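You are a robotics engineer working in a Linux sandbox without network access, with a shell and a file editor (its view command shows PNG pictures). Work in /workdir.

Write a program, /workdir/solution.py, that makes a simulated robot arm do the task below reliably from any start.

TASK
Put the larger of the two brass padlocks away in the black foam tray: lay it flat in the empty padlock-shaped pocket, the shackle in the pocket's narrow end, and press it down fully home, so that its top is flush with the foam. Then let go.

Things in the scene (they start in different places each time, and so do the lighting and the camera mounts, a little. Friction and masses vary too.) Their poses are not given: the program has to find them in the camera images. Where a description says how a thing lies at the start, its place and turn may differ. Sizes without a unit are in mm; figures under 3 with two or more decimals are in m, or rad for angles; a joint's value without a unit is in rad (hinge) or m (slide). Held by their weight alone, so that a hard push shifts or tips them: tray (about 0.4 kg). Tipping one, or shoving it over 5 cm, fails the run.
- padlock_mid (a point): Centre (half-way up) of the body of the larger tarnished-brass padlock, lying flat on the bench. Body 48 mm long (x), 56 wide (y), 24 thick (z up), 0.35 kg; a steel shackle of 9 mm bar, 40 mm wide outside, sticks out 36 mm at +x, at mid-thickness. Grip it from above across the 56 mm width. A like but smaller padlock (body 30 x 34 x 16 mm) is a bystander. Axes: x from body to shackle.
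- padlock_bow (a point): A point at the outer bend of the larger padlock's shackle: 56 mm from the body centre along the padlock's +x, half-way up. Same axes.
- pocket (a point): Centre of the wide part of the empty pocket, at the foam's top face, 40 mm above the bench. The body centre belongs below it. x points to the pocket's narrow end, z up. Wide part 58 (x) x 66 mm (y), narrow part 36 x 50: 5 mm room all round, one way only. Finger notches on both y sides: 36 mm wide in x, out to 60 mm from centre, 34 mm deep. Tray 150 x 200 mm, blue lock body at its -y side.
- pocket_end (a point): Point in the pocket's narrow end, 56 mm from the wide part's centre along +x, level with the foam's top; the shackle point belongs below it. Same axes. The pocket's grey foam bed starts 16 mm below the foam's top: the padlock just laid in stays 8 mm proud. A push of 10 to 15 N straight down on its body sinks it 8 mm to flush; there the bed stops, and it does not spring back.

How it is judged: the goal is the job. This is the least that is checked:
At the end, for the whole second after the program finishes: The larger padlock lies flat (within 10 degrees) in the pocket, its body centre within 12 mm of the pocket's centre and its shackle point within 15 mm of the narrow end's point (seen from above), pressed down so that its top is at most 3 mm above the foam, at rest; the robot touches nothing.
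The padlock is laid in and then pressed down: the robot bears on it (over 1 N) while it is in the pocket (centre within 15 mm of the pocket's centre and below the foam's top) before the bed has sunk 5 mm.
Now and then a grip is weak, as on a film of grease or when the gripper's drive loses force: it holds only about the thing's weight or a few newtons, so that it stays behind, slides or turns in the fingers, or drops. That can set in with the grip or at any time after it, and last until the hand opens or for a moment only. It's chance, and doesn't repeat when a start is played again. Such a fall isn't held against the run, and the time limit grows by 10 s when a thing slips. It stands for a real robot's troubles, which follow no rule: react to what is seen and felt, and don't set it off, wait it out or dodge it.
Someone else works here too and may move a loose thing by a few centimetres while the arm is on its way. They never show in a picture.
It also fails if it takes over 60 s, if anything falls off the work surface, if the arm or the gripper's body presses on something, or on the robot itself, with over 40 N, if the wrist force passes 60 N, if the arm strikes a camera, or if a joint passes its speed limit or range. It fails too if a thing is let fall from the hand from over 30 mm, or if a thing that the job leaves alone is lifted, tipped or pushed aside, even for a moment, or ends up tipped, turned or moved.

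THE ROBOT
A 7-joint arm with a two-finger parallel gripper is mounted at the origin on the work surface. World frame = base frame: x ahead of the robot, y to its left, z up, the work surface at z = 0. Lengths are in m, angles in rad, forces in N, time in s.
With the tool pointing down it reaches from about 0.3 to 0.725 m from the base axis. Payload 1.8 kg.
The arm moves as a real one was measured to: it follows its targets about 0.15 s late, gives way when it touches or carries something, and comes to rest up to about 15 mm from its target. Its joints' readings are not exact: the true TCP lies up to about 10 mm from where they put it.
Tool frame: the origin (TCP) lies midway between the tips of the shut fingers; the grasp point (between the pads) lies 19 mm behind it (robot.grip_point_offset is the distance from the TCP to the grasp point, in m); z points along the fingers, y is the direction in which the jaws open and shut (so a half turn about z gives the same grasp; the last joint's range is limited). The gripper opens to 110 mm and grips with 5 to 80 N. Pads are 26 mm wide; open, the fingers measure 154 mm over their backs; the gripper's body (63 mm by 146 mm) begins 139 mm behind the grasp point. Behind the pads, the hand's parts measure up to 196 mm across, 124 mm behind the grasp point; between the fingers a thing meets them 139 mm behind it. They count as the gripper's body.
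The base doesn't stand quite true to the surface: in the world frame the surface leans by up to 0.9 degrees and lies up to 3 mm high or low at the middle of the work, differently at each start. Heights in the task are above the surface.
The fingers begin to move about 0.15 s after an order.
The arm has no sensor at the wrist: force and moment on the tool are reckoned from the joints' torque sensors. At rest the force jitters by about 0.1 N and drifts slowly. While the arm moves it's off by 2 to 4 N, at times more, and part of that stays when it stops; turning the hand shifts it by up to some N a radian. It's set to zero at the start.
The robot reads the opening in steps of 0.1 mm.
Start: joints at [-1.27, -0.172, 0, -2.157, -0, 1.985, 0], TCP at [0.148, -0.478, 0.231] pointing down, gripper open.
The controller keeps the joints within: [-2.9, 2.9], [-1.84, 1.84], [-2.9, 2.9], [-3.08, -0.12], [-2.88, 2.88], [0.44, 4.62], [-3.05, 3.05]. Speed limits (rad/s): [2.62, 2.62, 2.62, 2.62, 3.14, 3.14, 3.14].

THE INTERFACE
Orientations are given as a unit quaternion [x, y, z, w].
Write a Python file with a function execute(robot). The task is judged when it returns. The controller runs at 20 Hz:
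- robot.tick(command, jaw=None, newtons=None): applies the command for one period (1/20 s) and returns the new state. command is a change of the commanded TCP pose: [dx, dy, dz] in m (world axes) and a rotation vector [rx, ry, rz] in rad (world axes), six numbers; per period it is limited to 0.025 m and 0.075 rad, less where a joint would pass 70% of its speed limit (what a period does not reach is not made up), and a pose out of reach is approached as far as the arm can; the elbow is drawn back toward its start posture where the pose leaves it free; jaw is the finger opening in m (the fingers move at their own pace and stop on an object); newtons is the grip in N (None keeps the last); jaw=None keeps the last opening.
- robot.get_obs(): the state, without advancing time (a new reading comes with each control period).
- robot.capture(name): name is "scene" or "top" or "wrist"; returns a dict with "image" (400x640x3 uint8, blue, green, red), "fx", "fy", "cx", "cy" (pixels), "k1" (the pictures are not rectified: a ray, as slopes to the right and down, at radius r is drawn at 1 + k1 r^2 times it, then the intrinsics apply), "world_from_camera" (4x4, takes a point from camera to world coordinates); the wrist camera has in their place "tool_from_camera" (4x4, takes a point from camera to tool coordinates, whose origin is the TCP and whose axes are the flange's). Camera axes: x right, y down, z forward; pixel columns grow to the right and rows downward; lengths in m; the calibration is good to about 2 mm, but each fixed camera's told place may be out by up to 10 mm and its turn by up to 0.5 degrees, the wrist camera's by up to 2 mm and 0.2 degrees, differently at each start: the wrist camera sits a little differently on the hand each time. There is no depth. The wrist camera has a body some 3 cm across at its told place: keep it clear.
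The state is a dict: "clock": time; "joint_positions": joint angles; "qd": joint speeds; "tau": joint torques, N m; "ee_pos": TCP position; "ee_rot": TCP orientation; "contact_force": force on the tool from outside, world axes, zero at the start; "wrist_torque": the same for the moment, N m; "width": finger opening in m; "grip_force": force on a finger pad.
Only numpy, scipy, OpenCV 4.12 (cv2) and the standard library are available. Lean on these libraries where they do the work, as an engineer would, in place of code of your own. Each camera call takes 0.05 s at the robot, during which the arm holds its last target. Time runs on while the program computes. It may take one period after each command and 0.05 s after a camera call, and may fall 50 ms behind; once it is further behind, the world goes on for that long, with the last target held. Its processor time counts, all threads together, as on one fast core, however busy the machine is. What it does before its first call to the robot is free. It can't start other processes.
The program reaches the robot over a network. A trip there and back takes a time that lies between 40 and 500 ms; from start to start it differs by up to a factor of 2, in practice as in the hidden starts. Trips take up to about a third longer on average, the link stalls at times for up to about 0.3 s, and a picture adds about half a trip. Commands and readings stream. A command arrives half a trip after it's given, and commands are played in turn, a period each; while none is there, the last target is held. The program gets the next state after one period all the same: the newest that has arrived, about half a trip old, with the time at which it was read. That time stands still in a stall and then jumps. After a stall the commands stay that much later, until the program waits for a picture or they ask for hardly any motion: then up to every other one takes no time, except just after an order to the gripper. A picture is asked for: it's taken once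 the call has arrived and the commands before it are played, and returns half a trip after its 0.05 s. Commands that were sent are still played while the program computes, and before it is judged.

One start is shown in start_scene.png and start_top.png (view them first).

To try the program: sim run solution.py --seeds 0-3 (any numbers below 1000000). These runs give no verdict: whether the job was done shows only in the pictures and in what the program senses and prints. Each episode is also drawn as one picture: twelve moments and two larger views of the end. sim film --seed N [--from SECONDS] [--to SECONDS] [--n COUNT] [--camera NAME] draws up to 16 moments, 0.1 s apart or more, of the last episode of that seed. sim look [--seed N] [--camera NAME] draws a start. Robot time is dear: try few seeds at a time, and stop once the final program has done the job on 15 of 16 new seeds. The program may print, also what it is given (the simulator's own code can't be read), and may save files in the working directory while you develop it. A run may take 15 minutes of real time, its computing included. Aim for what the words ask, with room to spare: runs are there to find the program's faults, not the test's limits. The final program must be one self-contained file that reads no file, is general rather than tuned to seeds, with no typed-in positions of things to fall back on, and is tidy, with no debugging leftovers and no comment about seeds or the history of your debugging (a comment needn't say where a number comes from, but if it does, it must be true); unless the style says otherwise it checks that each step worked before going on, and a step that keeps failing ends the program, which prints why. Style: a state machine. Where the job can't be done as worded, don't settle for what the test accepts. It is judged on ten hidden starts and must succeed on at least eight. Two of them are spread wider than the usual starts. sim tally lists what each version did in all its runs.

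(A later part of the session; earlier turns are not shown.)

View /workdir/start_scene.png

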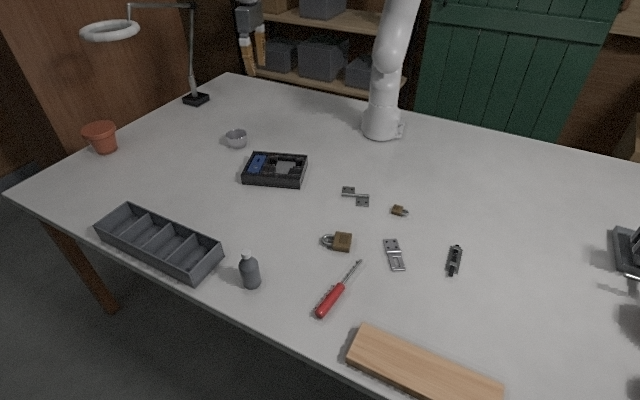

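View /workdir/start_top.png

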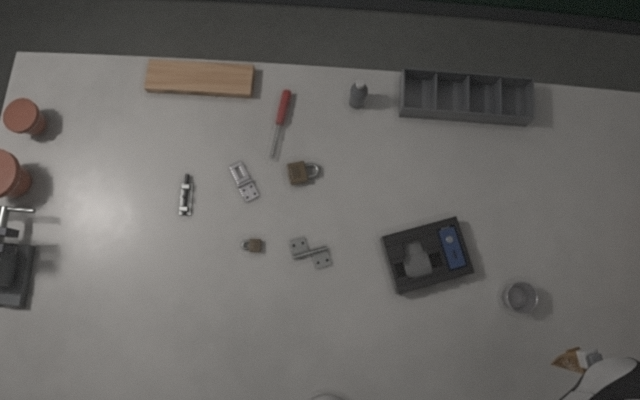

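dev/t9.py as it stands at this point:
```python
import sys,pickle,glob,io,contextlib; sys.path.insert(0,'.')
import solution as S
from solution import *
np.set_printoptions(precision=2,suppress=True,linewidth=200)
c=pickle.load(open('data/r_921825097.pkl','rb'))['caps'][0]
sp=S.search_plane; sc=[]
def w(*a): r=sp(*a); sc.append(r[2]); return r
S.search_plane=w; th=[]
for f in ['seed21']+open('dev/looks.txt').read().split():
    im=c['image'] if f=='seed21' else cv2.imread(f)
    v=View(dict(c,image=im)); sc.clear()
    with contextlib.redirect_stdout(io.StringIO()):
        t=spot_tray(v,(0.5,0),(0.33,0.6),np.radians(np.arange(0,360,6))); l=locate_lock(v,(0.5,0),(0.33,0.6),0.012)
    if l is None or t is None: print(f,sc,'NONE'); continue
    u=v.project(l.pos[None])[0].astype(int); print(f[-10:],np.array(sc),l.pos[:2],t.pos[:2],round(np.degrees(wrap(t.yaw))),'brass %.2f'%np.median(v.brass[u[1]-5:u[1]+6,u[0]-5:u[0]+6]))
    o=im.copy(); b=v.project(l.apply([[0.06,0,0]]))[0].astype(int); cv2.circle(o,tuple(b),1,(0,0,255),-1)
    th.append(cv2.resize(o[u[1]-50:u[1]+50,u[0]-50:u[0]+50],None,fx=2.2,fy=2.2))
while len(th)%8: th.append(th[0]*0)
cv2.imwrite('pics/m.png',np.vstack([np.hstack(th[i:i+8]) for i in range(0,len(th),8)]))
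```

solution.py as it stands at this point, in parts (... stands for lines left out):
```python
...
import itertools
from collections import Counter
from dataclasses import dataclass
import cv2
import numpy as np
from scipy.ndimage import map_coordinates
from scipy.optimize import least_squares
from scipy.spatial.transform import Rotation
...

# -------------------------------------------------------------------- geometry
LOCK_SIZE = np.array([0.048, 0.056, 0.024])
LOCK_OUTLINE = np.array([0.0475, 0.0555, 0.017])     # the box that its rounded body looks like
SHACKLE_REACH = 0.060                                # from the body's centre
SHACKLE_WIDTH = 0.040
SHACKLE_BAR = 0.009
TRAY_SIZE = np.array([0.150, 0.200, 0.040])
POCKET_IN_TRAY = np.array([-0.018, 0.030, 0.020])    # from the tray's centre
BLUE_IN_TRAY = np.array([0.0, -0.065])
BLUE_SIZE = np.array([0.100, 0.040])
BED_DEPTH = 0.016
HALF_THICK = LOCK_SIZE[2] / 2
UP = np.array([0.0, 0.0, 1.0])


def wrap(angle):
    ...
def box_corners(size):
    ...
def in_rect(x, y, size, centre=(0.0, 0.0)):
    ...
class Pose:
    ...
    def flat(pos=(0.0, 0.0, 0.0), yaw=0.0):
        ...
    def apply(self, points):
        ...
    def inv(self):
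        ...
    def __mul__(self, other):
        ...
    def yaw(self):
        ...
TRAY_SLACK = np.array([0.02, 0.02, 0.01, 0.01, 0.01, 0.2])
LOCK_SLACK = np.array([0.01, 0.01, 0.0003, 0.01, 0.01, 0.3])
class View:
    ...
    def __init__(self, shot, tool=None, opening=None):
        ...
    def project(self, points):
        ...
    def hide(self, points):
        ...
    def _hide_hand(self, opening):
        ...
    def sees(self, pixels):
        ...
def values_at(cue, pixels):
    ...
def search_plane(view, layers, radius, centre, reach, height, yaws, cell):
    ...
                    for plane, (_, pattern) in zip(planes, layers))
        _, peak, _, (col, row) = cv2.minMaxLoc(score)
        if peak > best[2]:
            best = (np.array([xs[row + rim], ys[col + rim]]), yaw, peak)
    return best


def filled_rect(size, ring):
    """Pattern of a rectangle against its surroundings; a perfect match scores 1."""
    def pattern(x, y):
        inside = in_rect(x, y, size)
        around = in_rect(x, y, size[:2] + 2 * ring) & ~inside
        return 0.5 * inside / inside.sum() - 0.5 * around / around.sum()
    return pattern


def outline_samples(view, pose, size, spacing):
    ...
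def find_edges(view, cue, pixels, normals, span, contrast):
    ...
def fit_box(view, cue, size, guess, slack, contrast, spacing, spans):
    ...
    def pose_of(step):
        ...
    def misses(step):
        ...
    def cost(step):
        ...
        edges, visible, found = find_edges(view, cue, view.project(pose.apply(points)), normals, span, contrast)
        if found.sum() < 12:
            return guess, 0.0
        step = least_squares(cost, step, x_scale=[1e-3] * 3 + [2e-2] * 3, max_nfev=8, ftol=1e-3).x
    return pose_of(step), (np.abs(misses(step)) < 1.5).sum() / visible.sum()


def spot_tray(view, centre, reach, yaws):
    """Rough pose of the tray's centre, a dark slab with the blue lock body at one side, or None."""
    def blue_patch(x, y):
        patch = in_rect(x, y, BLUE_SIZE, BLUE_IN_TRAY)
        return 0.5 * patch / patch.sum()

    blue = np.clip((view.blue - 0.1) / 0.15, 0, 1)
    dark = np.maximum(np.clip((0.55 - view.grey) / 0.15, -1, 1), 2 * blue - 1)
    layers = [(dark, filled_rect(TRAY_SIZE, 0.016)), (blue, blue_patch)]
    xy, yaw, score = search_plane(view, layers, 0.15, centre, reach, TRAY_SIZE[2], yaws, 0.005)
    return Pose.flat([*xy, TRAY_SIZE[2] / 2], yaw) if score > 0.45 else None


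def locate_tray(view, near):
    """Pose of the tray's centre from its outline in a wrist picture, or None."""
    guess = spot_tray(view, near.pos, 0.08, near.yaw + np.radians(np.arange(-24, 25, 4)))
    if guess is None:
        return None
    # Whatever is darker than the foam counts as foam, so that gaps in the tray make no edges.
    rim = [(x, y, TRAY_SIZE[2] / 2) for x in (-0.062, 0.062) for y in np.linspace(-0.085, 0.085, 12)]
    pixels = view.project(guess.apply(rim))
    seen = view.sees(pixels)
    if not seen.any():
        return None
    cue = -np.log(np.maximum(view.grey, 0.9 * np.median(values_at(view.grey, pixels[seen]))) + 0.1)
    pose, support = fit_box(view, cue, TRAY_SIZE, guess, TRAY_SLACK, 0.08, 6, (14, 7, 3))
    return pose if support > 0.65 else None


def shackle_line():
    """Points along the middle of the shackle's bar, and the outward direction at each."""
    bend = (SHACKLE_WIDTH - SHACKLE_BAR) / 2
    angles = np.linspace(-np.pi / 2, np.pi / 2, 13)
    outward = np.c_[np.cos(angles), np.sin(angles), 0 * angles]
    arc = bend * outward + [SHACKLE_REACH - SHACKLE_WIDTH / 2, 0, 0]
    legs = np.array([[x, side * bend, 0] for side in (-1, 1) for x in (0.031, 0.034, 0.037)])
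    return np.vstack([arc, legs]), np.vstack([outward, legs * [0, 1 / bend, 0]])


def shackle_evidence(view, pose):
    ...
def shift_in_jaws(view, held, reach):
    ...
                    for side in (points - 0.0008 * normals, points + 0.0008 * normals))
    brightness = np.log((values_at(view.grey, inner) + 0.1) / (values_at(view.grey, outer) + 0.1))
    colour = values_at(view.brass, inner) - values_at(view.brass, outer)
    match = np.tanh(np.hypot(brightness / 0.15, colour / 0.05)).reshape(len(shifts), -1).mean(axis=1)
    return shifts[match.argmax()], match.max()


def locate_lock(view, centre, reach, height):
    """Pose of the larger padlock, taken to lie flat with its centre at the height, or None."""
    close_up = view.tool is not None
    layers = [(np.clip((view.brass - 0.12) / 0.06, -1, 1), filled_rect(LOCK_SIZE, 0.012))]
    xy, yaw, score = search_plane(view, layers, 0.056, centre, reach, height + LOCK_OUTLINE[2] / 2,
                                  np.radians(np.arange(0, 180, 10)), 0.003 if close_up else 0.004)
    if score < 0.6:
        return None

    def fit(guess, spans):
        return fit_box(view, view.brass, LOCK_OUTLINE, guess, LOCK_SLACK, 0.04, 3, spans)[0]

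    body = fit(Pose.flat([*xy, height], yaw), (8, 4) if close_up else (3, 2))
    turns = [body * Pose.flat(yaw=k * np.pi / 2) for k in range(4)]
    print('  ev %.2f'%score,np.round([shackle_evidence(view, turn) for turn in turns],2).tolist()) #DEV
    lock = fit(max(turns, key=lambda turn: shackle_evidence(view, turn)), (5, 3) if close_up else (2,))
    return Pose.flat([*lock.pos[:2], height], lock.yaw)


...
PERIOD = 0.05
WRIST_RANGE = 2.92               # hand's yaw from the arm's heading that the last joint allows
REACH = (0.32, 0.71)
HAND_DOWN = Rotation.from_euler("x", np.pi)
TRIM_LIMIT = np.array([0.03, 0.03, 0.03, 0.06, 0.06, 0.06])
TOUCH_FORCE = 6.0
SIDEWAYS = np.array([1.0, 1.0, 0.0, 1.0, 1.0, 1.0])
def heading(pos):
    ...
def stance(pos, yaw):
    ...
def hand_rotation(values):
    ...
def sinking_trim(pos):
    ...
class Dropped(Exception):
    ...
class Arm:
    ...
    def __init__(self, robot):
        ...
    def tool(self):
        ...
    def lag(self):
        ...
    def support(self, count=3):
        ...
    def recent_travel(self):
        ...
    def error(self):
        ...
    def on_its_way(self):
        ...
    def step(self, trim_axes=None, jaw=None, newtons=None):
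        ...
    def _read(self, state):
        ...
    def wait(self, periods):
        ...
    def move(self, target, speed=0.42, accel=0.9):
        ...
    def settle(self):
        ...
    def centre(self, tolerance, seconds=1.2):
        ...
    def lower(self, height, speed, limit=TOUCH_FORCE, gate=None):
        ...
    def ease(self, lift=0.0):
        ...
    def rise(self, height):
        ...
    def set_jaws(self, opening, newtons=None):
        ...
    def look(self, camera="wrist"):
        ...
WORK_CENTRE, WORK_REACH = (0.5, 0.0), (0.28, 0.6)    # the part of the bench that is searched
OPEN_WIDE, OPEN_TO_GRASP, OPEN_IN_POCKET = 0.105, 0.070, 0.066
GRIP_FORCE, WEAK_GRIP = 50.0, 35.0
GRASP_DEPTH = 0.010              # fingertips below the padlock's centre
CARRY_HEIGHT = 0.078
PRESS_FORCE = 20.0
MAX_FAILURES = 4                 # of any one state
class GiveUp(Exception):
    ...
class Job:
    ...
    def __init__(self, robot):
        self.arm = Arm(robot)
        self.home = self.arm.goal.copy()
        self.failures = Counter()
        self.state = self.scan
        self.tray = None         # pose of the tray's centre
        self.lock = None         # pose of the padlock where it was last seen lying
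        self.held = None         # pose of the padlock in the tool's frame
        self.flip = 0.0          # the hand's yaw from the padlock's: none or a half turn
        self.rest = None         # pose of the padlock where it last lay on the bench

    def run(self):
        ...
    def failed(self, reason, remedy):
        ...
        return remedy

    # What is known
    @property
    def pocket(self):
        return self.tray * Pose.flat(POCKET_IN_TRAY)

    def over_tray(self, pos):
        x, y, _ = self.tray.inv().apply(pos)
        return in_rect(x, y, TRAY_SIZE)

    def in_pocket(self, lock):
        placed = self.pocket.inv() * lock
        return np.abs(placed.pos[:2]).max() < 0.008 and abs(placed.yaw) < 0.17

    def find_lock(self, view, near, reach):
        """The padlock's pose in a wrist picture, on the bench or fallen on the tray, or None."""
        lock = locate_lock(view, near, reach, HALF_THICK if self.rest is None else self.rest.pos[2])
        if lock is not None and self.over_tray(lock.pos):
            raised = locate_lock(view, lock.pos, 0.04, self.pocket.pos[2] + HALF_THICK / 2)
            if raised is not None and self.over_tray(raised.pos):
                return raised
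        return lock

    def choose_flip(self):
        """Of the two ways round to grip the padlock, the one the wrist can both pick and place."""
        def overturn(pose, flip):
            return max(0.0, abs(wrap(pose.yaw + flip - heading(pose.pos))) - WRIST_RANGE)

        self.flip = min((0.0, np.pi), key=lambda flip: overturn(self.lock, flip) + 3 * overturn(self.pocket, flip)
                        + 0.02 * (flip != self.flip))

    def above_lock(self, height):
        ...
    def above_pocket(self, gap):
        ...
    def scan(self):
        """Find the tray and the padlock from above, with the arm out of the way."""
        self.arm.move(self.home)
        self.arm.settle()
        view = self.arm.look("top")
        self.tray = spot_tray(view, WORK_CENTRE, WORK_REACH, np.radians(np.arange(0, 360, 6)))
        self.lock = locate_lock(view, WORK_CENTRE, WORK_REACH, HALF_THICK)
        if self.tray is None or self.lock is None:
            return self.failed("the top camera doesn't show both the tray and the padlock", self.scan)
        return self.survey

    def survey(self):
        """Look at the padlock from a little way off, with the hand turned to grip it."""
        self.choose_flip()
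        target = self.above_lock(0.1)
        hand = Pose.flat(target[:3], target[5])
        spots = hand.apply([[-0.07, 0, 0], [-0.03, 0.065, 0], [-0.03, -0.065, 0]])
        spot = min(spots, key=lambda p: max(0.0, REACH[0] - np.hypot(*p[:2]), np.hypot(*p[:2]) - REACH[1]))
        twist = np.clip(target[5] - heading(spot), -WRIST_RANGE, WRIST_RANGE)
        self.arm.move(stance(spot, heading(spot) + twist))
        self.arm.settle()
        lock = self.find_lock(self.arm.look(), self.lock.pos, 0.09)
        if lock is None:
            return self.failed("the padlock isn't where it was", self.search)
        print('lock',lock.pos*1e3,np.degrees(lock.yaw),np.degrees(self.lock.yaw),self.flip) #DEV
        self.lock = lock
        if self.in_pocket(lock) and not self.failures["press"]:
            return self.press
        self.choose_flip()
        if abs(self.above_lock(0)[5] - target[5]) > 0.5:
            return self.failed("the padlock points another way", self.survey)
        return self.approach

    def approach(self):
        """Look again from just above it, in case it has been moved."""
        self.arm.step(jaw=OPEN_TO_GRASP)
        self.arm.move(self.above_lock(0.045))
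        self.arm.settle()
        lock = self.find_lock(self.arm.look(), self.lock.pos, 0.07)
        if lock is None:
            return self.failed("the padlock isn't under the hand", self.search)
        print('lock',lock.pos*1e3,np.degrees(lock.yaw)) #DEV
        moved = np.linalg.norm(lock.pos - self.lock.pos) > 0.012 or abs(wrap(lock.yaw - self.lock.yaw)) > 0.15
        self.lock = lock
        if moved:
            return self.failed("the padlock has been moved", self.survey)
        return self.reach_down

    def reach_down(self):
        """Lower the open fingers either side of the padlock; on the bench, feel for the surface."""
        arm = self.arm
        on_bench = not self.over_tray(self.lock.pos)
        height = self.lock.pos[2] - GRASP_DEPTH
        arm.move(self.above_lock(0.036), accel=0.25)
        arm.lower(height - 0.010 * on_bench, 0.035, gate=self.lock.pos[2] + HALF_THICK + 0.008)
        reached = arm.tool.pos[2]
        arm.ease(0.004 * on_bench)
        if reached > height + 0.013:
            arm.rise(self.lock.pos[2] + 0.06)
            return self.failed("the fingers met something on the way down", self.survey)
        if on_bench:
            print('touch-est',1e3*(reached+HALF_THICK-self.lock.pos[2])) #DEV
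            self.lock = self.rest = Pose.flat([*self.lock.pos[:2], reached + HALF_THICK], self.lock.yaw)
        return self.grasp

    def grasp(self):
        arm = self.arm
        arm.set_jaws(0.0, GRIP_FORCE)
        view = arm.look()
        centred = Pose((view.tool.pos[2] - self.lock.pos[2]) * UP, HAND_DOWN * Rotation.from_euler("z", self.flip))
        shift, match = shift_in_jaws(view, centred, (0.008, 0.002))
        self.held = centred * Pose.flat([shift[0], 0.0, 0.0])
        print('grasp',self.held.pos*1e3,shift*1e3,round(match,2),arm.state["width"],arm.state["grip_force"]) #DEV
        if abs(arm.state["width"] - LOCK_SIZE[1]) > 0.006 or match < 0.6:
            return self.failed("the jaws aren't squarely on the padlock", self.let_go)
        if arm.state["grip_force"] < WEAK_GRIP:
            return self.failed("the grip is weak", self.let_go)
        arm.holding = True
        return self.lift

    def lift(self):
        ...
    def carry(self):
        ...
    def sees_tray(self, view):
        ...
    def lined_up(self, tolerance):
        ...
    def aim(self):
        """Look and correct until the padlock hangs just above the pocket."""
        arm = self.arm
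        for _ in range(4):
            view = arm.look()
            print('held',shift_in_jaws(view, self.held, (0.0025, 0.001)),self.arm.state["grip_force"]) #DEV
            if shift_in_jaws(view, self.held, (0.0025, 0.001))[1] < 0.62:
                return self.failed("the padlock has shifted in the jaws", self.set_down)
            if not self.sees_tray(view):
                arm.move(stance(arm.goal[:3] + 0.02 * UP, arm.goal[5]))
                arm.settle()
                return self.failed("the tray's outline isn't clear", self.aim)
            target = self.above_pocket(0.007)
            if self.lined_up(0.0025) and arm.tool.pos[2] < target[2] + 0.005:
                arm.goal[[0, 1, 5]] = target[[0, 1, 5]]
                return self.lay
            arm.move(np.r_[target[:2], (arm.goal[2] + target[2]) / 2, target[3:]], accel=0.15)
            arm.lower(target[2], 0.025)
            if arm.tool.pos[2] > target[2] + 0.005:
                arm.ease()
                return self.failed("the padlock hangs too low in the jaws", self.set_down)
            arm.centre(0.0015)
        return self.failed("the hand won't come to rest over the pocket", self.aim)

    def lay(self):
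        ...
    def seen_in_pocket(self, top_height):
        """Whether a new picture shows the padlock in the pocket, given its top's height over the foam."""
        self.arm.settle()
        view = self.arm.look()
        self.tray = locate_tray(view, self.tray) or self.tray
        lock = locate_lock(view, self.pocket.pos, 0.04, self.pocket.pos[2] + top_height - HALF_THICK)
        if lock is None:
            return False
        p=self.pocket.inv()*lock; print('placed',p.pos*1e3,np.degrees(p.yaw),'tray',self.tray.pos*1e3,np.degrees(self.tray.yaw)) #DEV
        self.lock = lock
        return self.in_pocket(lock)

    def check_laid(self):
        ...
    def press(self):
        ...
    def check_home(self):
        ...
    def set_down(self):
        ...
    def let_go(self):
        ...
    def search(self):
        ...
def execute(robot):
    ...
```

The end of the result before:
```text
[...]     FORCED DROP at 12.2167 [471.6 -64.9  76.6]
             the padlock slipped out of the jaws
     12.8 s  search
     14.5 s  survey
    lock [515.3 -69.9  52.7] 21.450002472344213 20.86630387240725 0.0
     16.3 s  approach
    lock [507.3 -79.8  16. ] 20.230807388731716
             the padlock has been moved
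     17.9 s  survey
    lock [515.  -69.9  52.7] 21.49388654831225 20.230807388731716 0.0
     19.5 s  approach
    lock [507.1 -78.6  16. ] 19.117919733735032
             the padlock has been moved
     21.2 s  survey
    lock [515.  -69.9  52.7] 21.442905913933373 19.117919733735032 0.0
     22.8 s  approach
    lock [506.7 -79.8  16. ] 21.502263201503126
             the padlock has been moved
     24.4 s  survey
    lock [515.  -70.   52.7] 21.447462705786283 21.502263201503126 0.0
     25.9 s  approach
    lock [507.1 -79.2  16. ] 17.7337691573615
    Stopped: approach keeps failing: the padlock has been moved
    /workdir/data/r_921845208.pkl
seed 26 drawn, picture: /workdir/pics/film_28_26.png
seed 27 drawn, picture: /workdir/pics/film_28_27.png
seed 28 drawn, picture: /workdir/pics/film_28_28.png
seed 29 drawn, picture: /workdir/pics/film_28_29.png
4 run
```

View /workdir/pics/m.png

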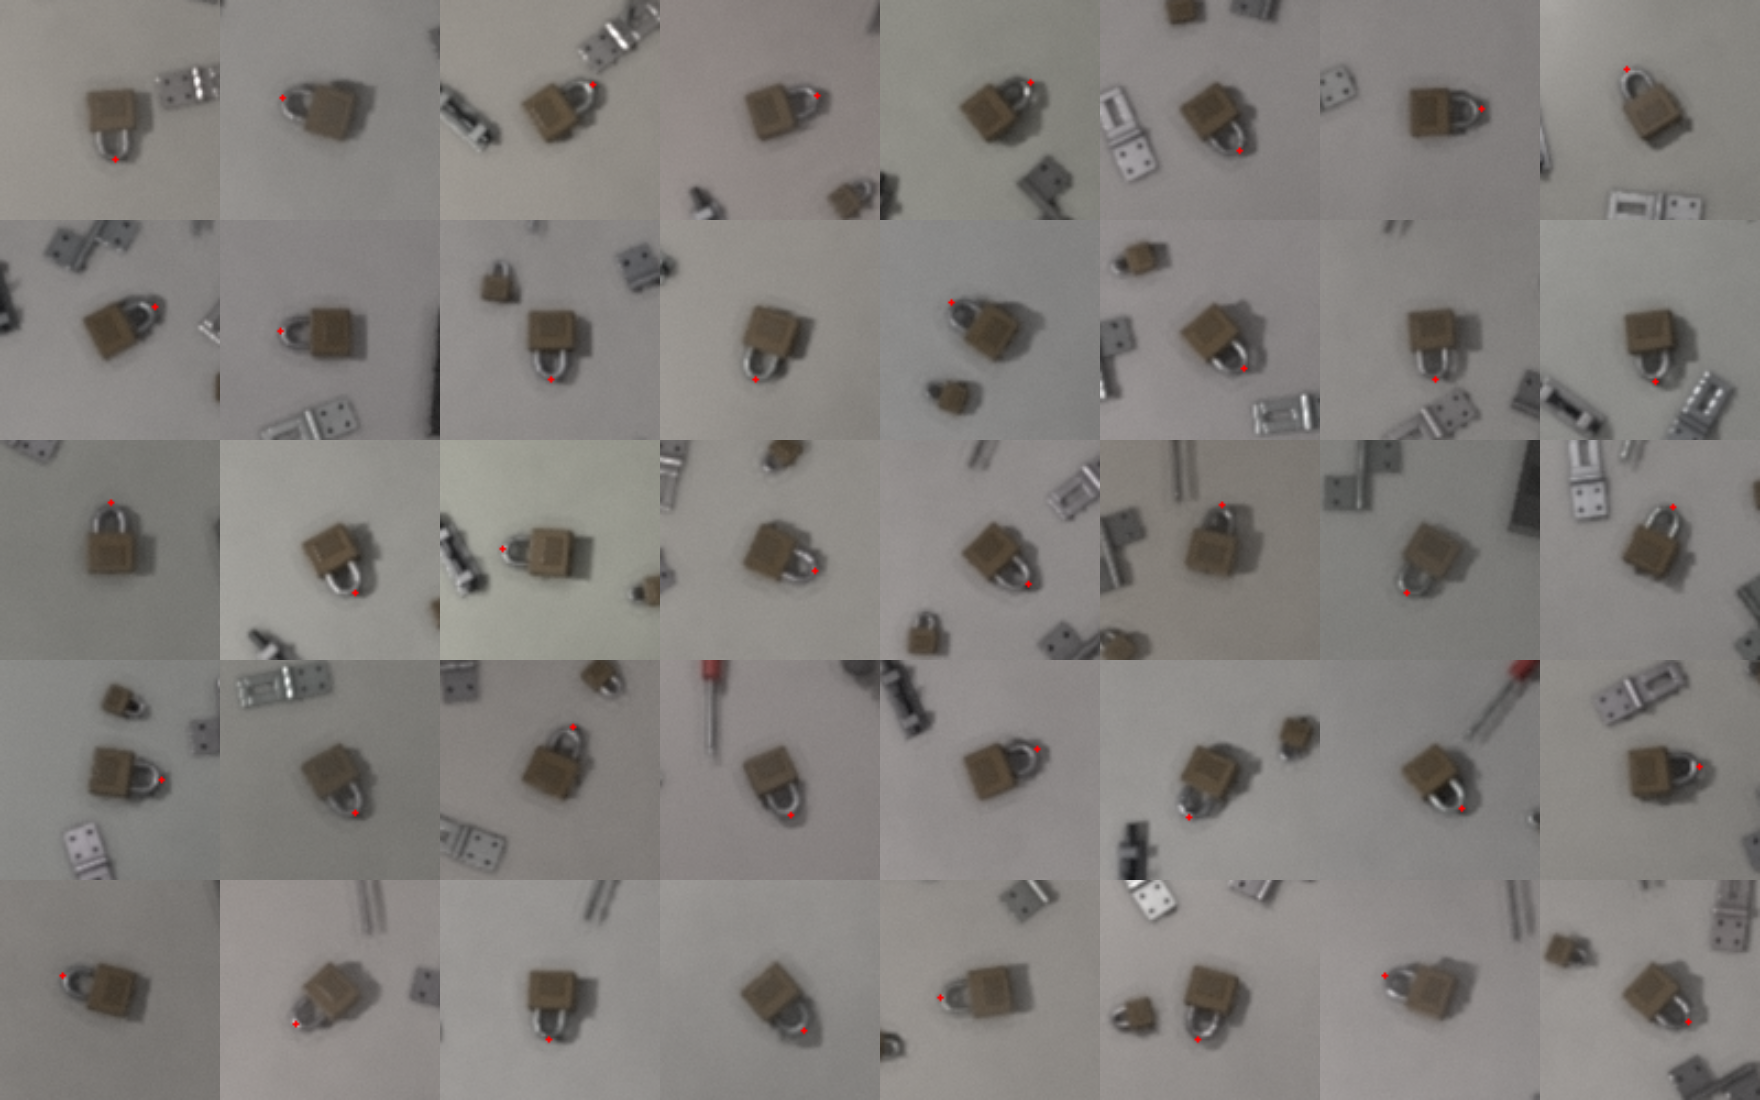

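```bash
cd /workdir; python3 - <<'E'
import pickle,cv2,numpy as np
L=lambda f:pickle.load(open('data/r_%s.pkl'%f,'rb'))['caps']
a=L('921847799'); b=L('921845208'); c=L('921846765')
ims=[cv2.imread('pics/look_32.png'),a[-4]['image'],a[-1]['image'],b[5]['image'],b[6]['image'],b[7]['image'],c[-5]['image'],c[-4]['image'],a[0]['image']]
cv2.imwrite('pics/m.png',np.vstack([np.hstack(ims[i:i+3]) for i in (0,3,6)]))
E
```

View /workdir/pics/m.png

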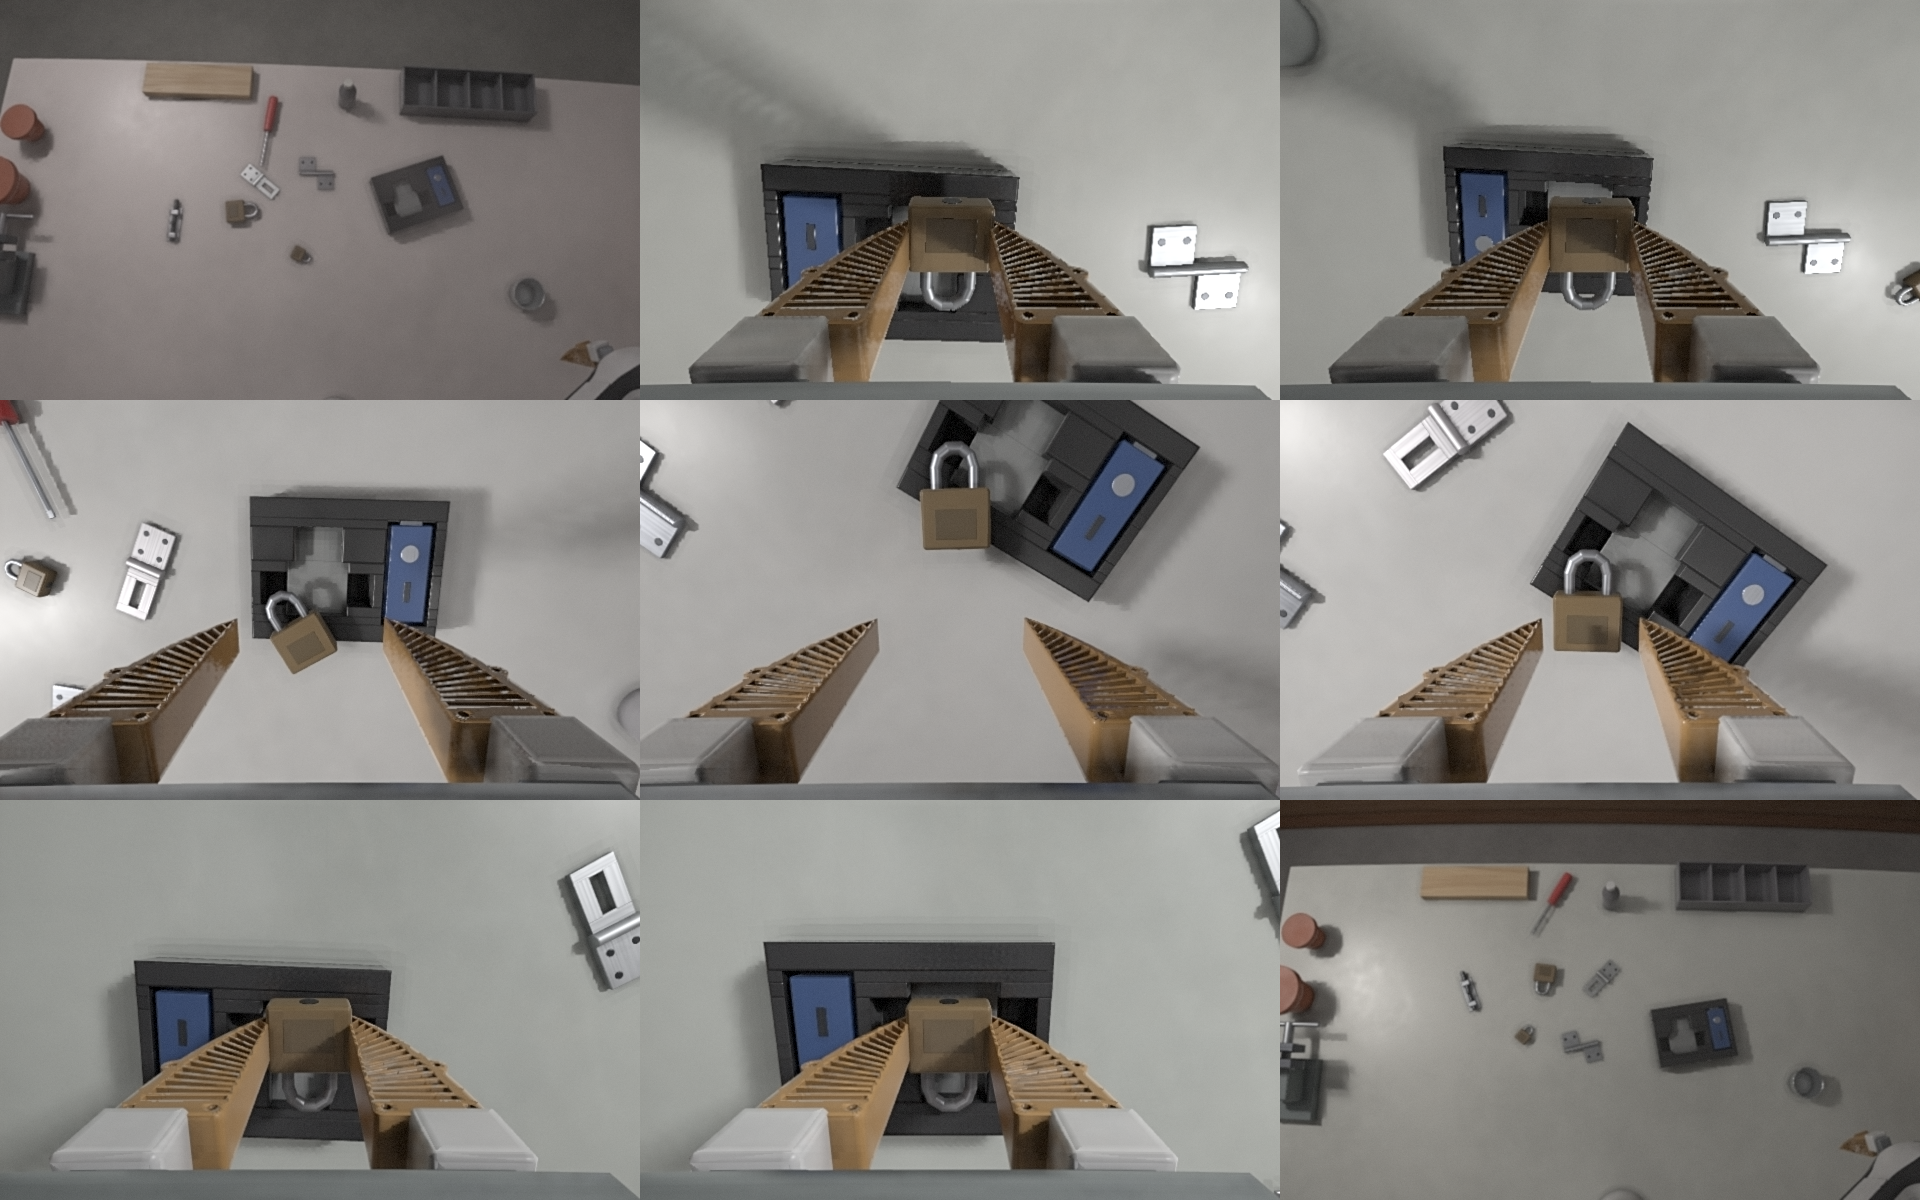

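```bash
cd /workdir; cat > dev/t10.py <<'E'
import sys,pickle; sys.path.insert(0,'.')
import solution as S
from solution import *
np.set_printoptions(precision=1,suppress=True,linewidth=200)
def wv(c): o=c['obs']; return View(c,Pose(o['ee_pos'],Rotation.from_quat(o['ee_rot'])),o['width'])
L=lambda f:pickle.load(open('data/r_%s.pkl'%f,'rb'))['caps']
a=L('921847799'); c=L('921846765')
v=View(dict(a[0],image=cv2.imread('pics/look_32.png'))); print(v.brass[212,215:255]*100)
fb=S.fit_box; out=[]
def w(view,cue,size,guess,*r):
    p,s=fb(view,cue,size,guess,*r); print(guess.pos*1e3,p.pos*1e3,np.degrees(p.rot.as_euler('xyz')),s)
    pts,n=outline_samples(view,p,size,6); px=view.project(p.apply(pts)); e,vi,fo=find_edges(view,cue,px,n,3,0.08)
    o=cv2.resize((255*(im[110:380,100:460]/255.)**.6).astype(np.uint8),None,fx=2.6,fy=2.6)
    for q in px[vi]: cv2.circle(o,tuple(((q-[100,110]+.5)*2.6).astype(int)),1,(0,255,0),-1)
    for q in e[fo]: cv2.circle(o,tuple(((q-[100,110]+.5)*2.6).astype(int)),1,(0,0,255),-1)
    out.append(o); return p,s
S.fit_box=w
for cs,ii in ((a,(-4,-3)),(c,(-5,-4))):
    t=spot_tray(View(cs[0]),(0.5,0),(0.33,0.6),np.radians(np.arange(0,360,6)))
    for i in ii:
        v=wv(cs[i]); im=cs[i]['image']; H=Pose(np.array([0.003,0,-0.011]),HAND_DOWN*Rotation.from_euler('z',np.pi))
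        v.hide((v.tool*H).apply(box_corners(LOCK_SIZE + [0.038, 0.002, 0]) + [0.018, 0, 0])); print(locate_tray(v,t) is not None)
while len(out)<4: out.append(out[0]*0)
cv2.imwrite('pics/m.png',np.vstack([np.hstack(out[:2]),np.hstack(out[2:])]))
E
python3 dev/t10.py
```

View /workdir/pics/m.png

```text
[-1.  -0.9 -1.1 -1.  -1.  -1.  -0.8 -0.5  0.2  1.4  3.7  7.  10.3 12.2 12.2 11.3 10.5 10.  10.2 10.6 11.5 12.8 14.3 15.2 15.7 15.9 15.4 14.2 12.7 10.3  6.8  2.7 -0.2 -1.9 -2.4 -2.4 -2.7 -3.1 -4.
 -5. ]
[ 450. -190.   20.] [ 451.7 -187.8   23.4] [-0.  -0.1 10. ] 0.49411764705882355
False
[ 455. -190.   20.] [ 455.8 -187.    23.7] [-0.  -0.2 10.2] 0.5844155844155844
False
[475. -60.  20.] [483.8 -61.5  18.1] [ -0.4  -0.  -21.2] 0.8444444444444444
True
[475. -60.  20.] [481.5 -57.8  22.2] [ -0.7  -0.1 -21.1] 0.9428571428571428
True
```

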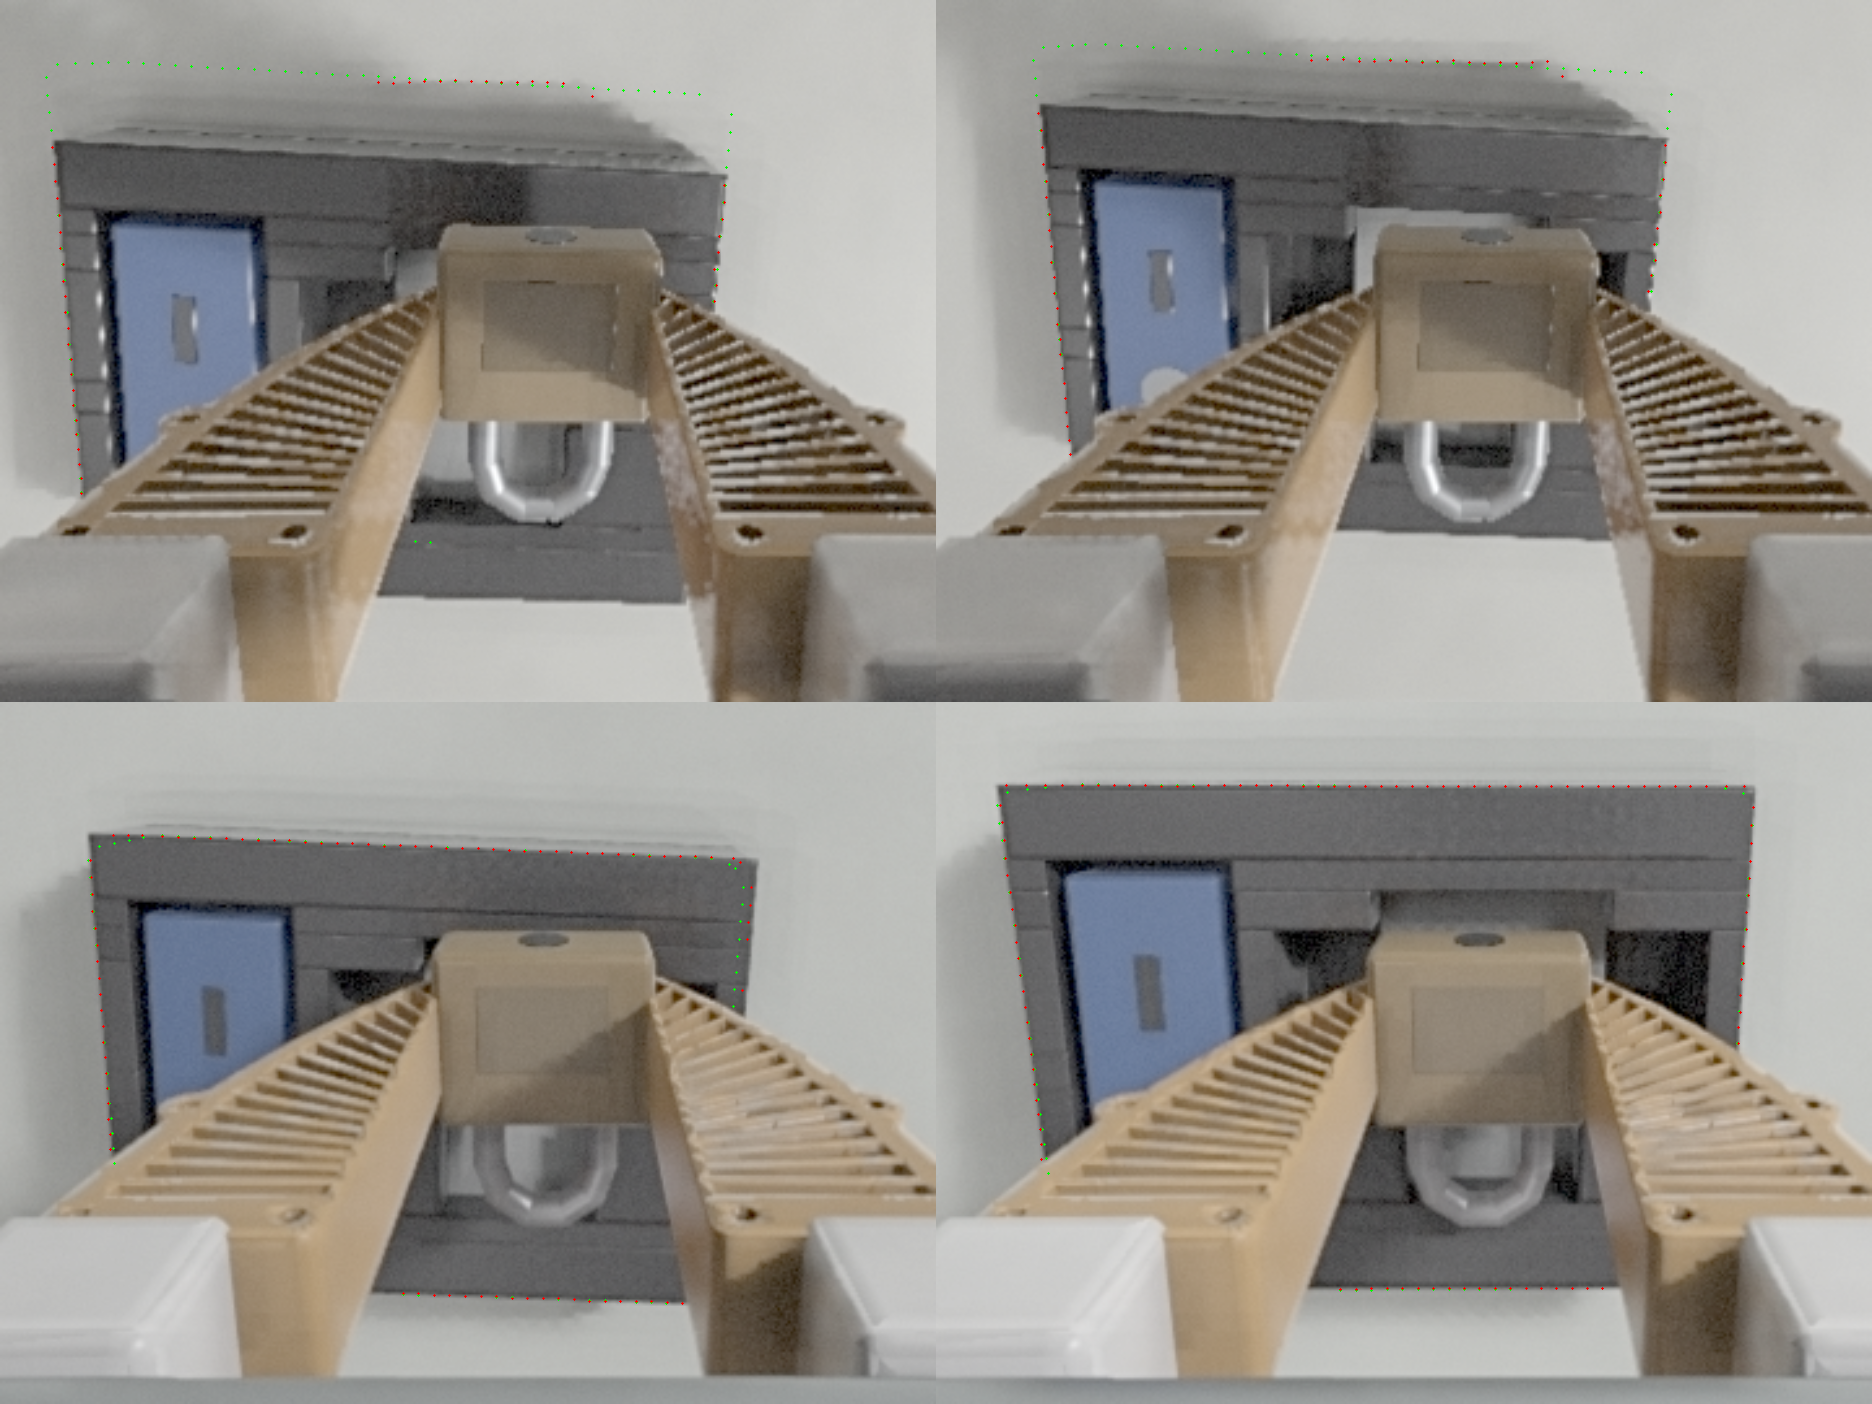

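```bash
cd /workdir; python3 - <<'E'
s=open('solution.py').read()
def rep(a,b,n=1):
    global s
    assert s.count(a)==n,(s.count(a),a); s=s.replace(a,b)
def between(a,b,new):
    global s
    i=s.index(a); j=s.index(b,i); s=s[:i]+new+s[j:]
rep("TRAY_SIZE = np.array([0.150, 0.200, 0.040])\n","TRAY_TOP = np.array([0.150, 0.200, 0.0])             # the foam's top face, whose centre is the tray's origin\nTRAY_HEIGHT = 0.040\n")
rep("np.array([-0.018, 0.030, 0.020])    # from the tray's centre","np.array([-0.018, 0.030, 0.0])")
rep("BLUE_SIZE = np.array([0.100, 0.040])","BLUE_SIZE = np.array([0.102, 0.044])")
rep("def filled_rect(size, ring):","def filled_rect(size, ring, centre=(0.0, 0.0)):")
rep("inside = in_rect(x, y, size)\n","inside = in_rect(x, y, size, centre)\n")
rep("in_rect(x, y, size[:2] + 2 * ring)","in_rect(x, y, size[:2] + 2 * ring, centre)")
between("def spot_tray","def shackle_line",'''def spot_tray(view, centre, reach, yaws):
    """Rough pose of the tray, a dark slab with the blue lock body at one side, or None."""
    blue = np.clip((view.blue - 0.18) / 0.08, -1, 1)
    dark = np.maximum(np.clip((0.52 - view.grey) / 0.15, -1, 1), blue)
    layers = [(dark, filled_rect(TRAY_TOP, 0.016)), (blue, filled_rect(BLUE_SIZE, 0.012, BLUE_IN_TRAY))]
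    xy, yaw, score = search_plane(view, layers, 0.15, centre, reach, TRAY_HEIGHT, yaws, 0.005)
    return Pose.flat([*xy, TRAY_HEIGHT], yaw) if score > 0.55 else None


def locate_tray(view, near):
    """Pose of the tray from its top face's outline in a wrist picture, or None."""
    guess = spot_tray(view, near.pos, 0.08, near.yaw + np.radians(np.arange(-24, 25, 4)))
    if guess is None:
        return None
    # Whatever is darker than the foam counts as foam, so that gaps in the tray make no edges.
    pixels = view.project(guess.apply([(x, y, 0) for x in (-0.062, 0.062) for y in np.linspace(-0.085, 0.085, 12)]))
    seen = view.sees(pixels)
    if not seen.any():
        return None
    cue = -np.log(np.maximum(view.grey, 0.9 * np.median(values_at(view.grey, pixels[seen]))) + 0.1)
    pose, support = fit_box(view, cue, TRAY_TOP, guess, TRAY_SLACK, 0.08, 6, (16, 10, 6, 3))
    return pose if support > 0.7 else None


''')
between("def locate_lock","    def fit(guess",'''def locate_lock(view, centre, reach, heights):
    """Pose of the larger padlock, lying flat with its centre at the height that best fits its size, or None."""
    close_up = view.tool is not None
    layers = [(np.clip((view.brass - 0.085) / 0.055, -1, 1), filled_rect(LOCK_SIZE, 0.012))]
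    yaws, cell = np.radians(np.arange(0, 180, 10)), 0.004 if np.max(reach) > 0.1 else 0.0025
    xy, yaw, score, height = max(
        ((*search_plane(view, layers, 0.056, centre, reach, height + LOCK_OUTLINE[2] / 2, yaws, cell), height)
         for height in heights), key=lambda match: match[2])
    if score < 0.6:
        return None

''')
rep("WORK_REACH, HALF_THICK)","WORK_REACH, [HALF_THICK])")
rep("0.04, self.pocket.pos[2] + top_height - HALF_THICK)","0.04, [self.pocket.pos[2] + top_height - HALF_THICK])")
between("    def over_tray","    def in_pocket",'''    def near_tray(self, pos):
        x, y, _ = self.tray.inv().apply(pos)
        return in_rect(x, y, TRAY_TOP + 0.06)

''')
between("        lock = locate_lock(view, near, reach, HALF","    def choose_flip",'''        on_bench = HALF_THICK if self.rest is None else self.rest.pos[2]
        lock = locate_lock(view, near, reach, [on_bench])
        if lock is None or not self.near_tray(lock.pos):
            return lock
        return locate_lock(view, lock.pos, 0.04, [on_bench, self.tray.pos[2] + HALF_THICK / 2])

''')
rep("on_bench = not self.over_tray(self.lock.pos)","on_bench = self.lock.pos[2] < self.tray.pos[2]")
rep("self.tray = None         # pose of the tray's centre","self.tray = None         # pose of the tray")
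rep('''self.lock.yaw)
        return self.grasp

    def grasp(self):
        arm = self.arm
        arm.set_jaws(0.0, GRIP_FORCE)
        view = arm.look()
        centred = Pose((view.tool.pos[2] - self.lock.pos[2]) * UP, HAND_DOWN * Rotation.from_euler("z", self.flip))
        shift, match = shift_in_jaws(view, centred, (0.008, 0.002))
        self.held = centred * Pose.flat([shift[0], 0.0, 0.0])
''','''self.lock.yaw)
            match = self.measure_held()
            print('pre',self.held.pos*1e3,match) #DEV
            if match > 0.6 and abs(self.held.pos[0]) > 0.003:
                arm.move(arm.goal + np.r_[arm.tool.rot.apply([self.held.pos[0], 0, 0]), 0, 0, 0])
                arm.centre(0.0015)
        return self.grasp

    def measure_held(self):
        """See where along the pads the padlock lies between the fingers; return how well it matches."""
        view = self.arm.look()
        centred = Pose((view.tool.pos[2] - self.lock.pos[2]) * UP, HAND_DOWN * Rotation.from_euler("z", self.flip))
        shift, match = shift_in_jaws(view, centred, (0.009, 0.004))
        self.held = centred * Pose.flat([shift[0], 0.0, 0.0])
        return match

    def grasp(self):
        arm = self.arm
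        arm.set_jaws(0.0, GRIP_FORCE)
        match = self.measure_held()
''')
rep("print('grasp',self.held.pos*1e3,shift*1e3,","print('grasp',self.held.pos*1e3,")
rep('''                arm.move(stance(arm.goal[:3] + 0.02 * UP, arm.goal[5]))
''','''                arm.move(stance(arm.goal[:3] + arm.tool.rot.apply([-0.025, 0, -0.015]), arm.goal[5]))
''')
open('solution.py','w').write(s)
E
sed -i 's/0.6),0.012)/0.6),[0.012])/' dev/t9.py; python3 dev/t9.py | awk '{print $2,$3,$4}' | tr '\n' ' '; echo
cat > dev/t11.py <<'E'
import sys,pickle,glob,io,contextlib; sys.path.insert(0,'.')
import solution as S
from solution import *
np.set_printoptions(precision=1,suppress=True,linewidth=250)
def wv(c): o=c['obs']; return View(c,Pose(o['ee_pos'],Rotation.from_quat(o['ee_rot'])),o['width'])
fb=S.fit_box; sp=S.search_plane; R={}
def w(*a): r=fb(*a); R['s']=r[1]; R['g']=a[3]; return r
def w2(*a): r=sp(*a); R['c']=r[2]; return r
S.fit_box=w; S.search_plane=w2
for f in sorted(glob.glob('data/r_*')):
    cs=pickle.load(open(f,'rb'))['caps']; t=spot_tray(View(cs[0]),(0.5,0),(0.28,0.6),np.radians(np.arange(0,360,6))); line=[];ref=None
    for c in cs[1:]:
        v=wv(c)
        if np.linalg.norm(v.tool.pos[:2]-t.apply(POCKET_IN_TRAY)[:2])>0.045: continue
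        if 0.05<c['obs']['width']<0.06:
            fl=np.pi*(abs(wrap(v.tool.yaw-t.yaw))>2); H=Pose(np.array([0.001,0,-0.011]),HAND_DOWN*Rotation.from_euler('z',fl))
            v.hide((v.tool*H).apply(box_corners(LOCK_SIZE + [0.038, 0.002, 0]) + [0.018, 0, 0]))
        p=locate_tray(v,t)
        if p is None: line.append('NONE%s'%R); continue
        ref=ref or p; line.append('%s c%.2f s%.2f g%.0f'%((p.pos-ref.pos)*1e3,R['c'],R['s'],1e3*np.linalg.norm((R['g'].pos-p.pos)[:2])))
    print(f[-9:-4],' | '.join(line[:5]))
E
python3 dev/t11.py
```

```text
[1.26 0.83] [0.45 [1.33 0.82] [0.34 [1.19 0.78] [0.54 [1.19 0.83] [0.58 [1.07 0.8 ] [1.16 0.81] [0.47 [1.37 0.86] [0.42 [1.07 0.81] [0.53 [1.36 0.83] [0.54 [1.27 0.83] [0.53 [1.2 0.82] [0.56 [1.23 0.8 ] [1.29 0.79] [0.49 [0.97 0.76] [0.52 [1.32 0.86] [0.55 [1.11 0.84] [0.49 [1.23 0.83] [0.46 [1.19 0.77] [0.51 [1.24 0.83] [0.5 [1.28 0.83] [0.5 [1.23 0.84] [0.46 [1.13 0.79] [0.58 [1.28 0.8 ] [1.35 0.81] [0.55 [1.21 0.82] [0.5 [1.07 0.85] [0.54 [1.37 0.83] [0.49 [1.25 0.8 ] [1.28 0.85] [0.65 [1.3 0.82] [0.41 [1.2 0.77] [0.53 [1.18 0.77] [0.65 [1.31 0.82] [0.49 [1.19 0.84] [0.43 [1.13 0.81] [0.6 [1.26 0.8 ] [1.23 0.83] [0.36 [1.24 0.84] [0.49 [1.14 0.85] [0.44 [1.4 0.81] [0.58 [1.37 0.84] [0.52 
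23360 [0. 0. 0.] c1.20 s1.00 g4 | [ 0.   0.7 -0.3] c1.19 s1.00 g2 | [-0.1  1.1 -0.3] c1.15 s1.00 g2 | [ 5.3 -0.1 -0.1] c1.18 s1.00 g3 | [ 9.6 -1.4 -0.2] c1.13 s1.00 g5
23403 [0. 0. 0.] c1.25 s0.96 g6 | [-0.3 -0.9 -0.7] c1.22 s0.95 g3 | [-0.4  0.  -0.7] c1.14 s0.94 g4 | [ 4.2 -2.3 -0.5] c1.20 s0.95 g2 | [ 9.1 -4.6 -0.3] c1.11 s0.97 g5
23657 [0. 0. 0.] c1.36 s0.99 g4 | [-0.2 -0.6 -0.3] c1.30 s0.99 g4 | [-0.5  0.2 -0.4] c1.23 s1.00 g5 | [ 5.5 -1.6 -0.4] c1.29 s0.97 g4 | [12.7 -4.2 -0.4] c1.26 s0.99 g3
60802 [0. 0. 0.] c1.27 s0.99 g3 | [-1.  -0.4 -0.4] c1.25 s0.99 g3 | [-0.6 -0.8 -0.3] c1.31 s1.00 g3 | [ 0.2 -1.4 -0.4] c1.22 s0.99 g2
63228 [0. 0. 0.] c1.29 s0.97 g3 | [-0.2 -0.2  0.4] c1.28 s0.92 g4 | [-0.3 -1.7 -0.6] c1.24 s0.91 g2 | [-0.8 -0.7 -0.1] c1.24 s0.93 g1 | [-0.7 -0.7 -0.1] c1.20 s0.94 g1
87622 [0. 0. 0.] c1.29 s1.00 g3 | [ 1.1  1.7 -0.3] c1.21 s1.00 g4 | [-0.2  0.3 -0.7] c1.26 s0.99 g4 | [ 1.7 -0.6 -0.9] c1.22 s1.00 g2
88181 [0. 0. 0.] c1.32 s1.00 g1 | [-0.2 -0.6 -0.7] c1.24 s1.00 g2 | [-0.3 -0.2 -0.8] c1.27 s1.00 g6 | [ 0.6 -1.  -0.9] c1.24 s1.00 g5
90144 [0. 0. 0.] c1.41 s0.95 g4 | [ 0.8  0.4 -0.5] c1.30 s0.93 g3 | [-0.2 -0.4 -0.4] c1.32 s0.93 g1 | [ 0.9  0.5 -0.5] c1.31 s0.93 g3 | [ 0.2  0.6 -1.1] c1.30 s0.94 g4
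91412 [0. 0. 0.] c1.29 s1.00 g1 | [ 0.   0.9 -0.2] c1.24 s1.00 g2 | [-0.4 -0.3 -0.3] c1.29 s1.00 g1 | [-0.4 -0.3 -0.3] c1.29 s1.00 g2
91683 [0. 0. 0.] c1.29 s1.00 g1 | [ 0.   0.9 -0.2] c1.24 s1.00 g2 | [-0.4 -0.3 -0.3] c1.29 s1.00 g1 | [-0.4 -0.3 -0.3] c1.29 s1.00 g2
08657 [0. 0. 0.] c1.40 s0.94 g1 | [ 0.4  1.  -0.7] c1.31 s0.93 g3 | [ 0.1  0.9 -0.9] c1.37 s0.95 g4 | [ 2.4 -1.  -1.1] c1.30 s0.95 g2
08984 [0. 0. 0.] c1.31 s0.99 g1 | [ 0.3  0.2 -0.4] c1.27 s0.98 g1 | [-0.3 -0.3 -0.4] c1.30 s0.99 g1 | [ 1.3 -1.  -0.6] c1.21 s0.98 g4
09117 [0. 0. 0.] c1.26 s1.00 g2 | [-0.5 -0.6 -0.1] c1.23 s1.00 g2 | [-0.5 -0.2 -0.2] c1.28 s1.00 g2 | [-0.5 -0.2 -0.3] c1.23 s1.00 g2
10967 [0. 0. 0.] c1.24 s1.00 g2 | [-1.  -1.  -0.2] c1.24 s1.00 g2 | [-1.  -1.1 -0.3] c1.31 s1.00 g2 | [-1.  -1.2 -0.5] c1.21 s1.00 g2
22635 [0. 0. 0.] c1.31 s1.00 g3 | [ 0.  -2.1 -0.6] c1.29 s0.98 g4 | [-0.6 -0.2 -0.8] c1.21 s1.00 g3
22780 [0. 0. 0.] c1.25 s0.96 g3 | [-0.1 -1.1 -0.6] c1.31 s1.00 g3 | [ 0.3  1.1 -0.1] c1.19 s0.97 g4
23106 [0. 0. 0.] c1.13 s0.99 g6 | [-0.4 -2.6 -0.4] c1.21 s0.98 g4 | [-0.1 -0.7 -0.1] c1.04 s1.00 g5
25097 [0. 0. 0.] c1.15 s1.00 g2 | [-0.2  1.6 -0. ] c1.02 s1.00 g4 | [-0.5  0.8 -0.3] c1.01 s0.97 g3 | NONE{'c': 0.9338865280151367, 's': np.float64(0.6822429906542056), 'g': Pose(pos=array([ 0.6, -0.3,  0. ]), rot=Rotation.from_matrix(array([[ 1. ,  0.3,  0. ],
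                            [-0.3,  1. , -0. ],
                            [-0. ,  0. ,  1. ]])))} | [-0.8  0.6 -0.2] c1.19 s1.00 g3
25733 [0. 0. 0.] c1.50 s0.98 g1 | [-0.1  1.5 -0. ] c1.26 s0.93 g1
26158 [0. 0. 0.] c1.25 s1.00 g3 | [ 1.5 -0.5  1. ] c1.19 s0.99 g4 | [-0.2 -2.3 -0.1] c1.28 s1.00 g4 | [-0.3 -0.7 -0.5] c1.19 s1.00 g4
45208 [0. 0. 0.] c1.28 s0.89 g3
46054 [0. 0. 0.] c1.17 s0.99 g3 | [ 0.6 -0.1  0.6] c1.22 s0.98 g3 | [-0.5 -0.2 -0.2] c1.24 s0.98 g4 | [ 0.3 -0.9 -0.1] c1.17 s0.99 g3
46765 [0. 0. 0.] c0.89 s0.99 g3 | [-0.4 -0.1 -0.3] c0.97 s0.99 g3 | [-0.9  0.2 -0.5] c0.96 s0.99 g3 | [-0.3 -0.2 -0.2] c1.05 s0.98 g3 | [-0.2 -0.2 -0.2] c1.03 s1.00 g3
47799 NONE{'c': 0.8993788361549377, 's': np.float64(0.4883720930232558), 'g': Pose(pos=array([ 0.5, -0.2,  0. ]), rot=Rotation.from_matrix(array([[ 1. , -0.1,  0. ],
                            [ 0.1,  1. ,  0. ],
                            [ 0. ,  0. ,  1. ]])))} | NONE{'c': 1.0196893215179443, 's': np.float64(0.5679012345679012), 'g': Pose(pos=array([ 0.5, -0.2,  0. ]), rot=Rotation.from_matrix(array([[ 1. , -0.1,  0. ],
                            [ 0.1,  1. ,  0. ],
                            [ 0. ,  0. ,  1. ]])))} | NONE{'c': 1.0154563188552856, 's': np.float64(0.6), 'g': Pose(pos=array([ 0.5, -0.2,  0. ]), rot=Rotation.from_matrix(array([[ 1. , -0.1,  0. ],
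                            [ 0.1,  1. ,  0. ],
                            [ 0. ,  0. ,  1. ]])))} | NONE{'c': 1.0363667011260986, 's': np.float64(0.5694444444444444), 'g': Pose(pos=array([ 0.5, -0.2,  0. ]), rot=Rotation.from_matrix(array([[ 1. , -0.1,  0. ],
                            [ 0.1,  1. ,  0. ],
                            [ 0. ,  0. ,  1. ]])))}
```

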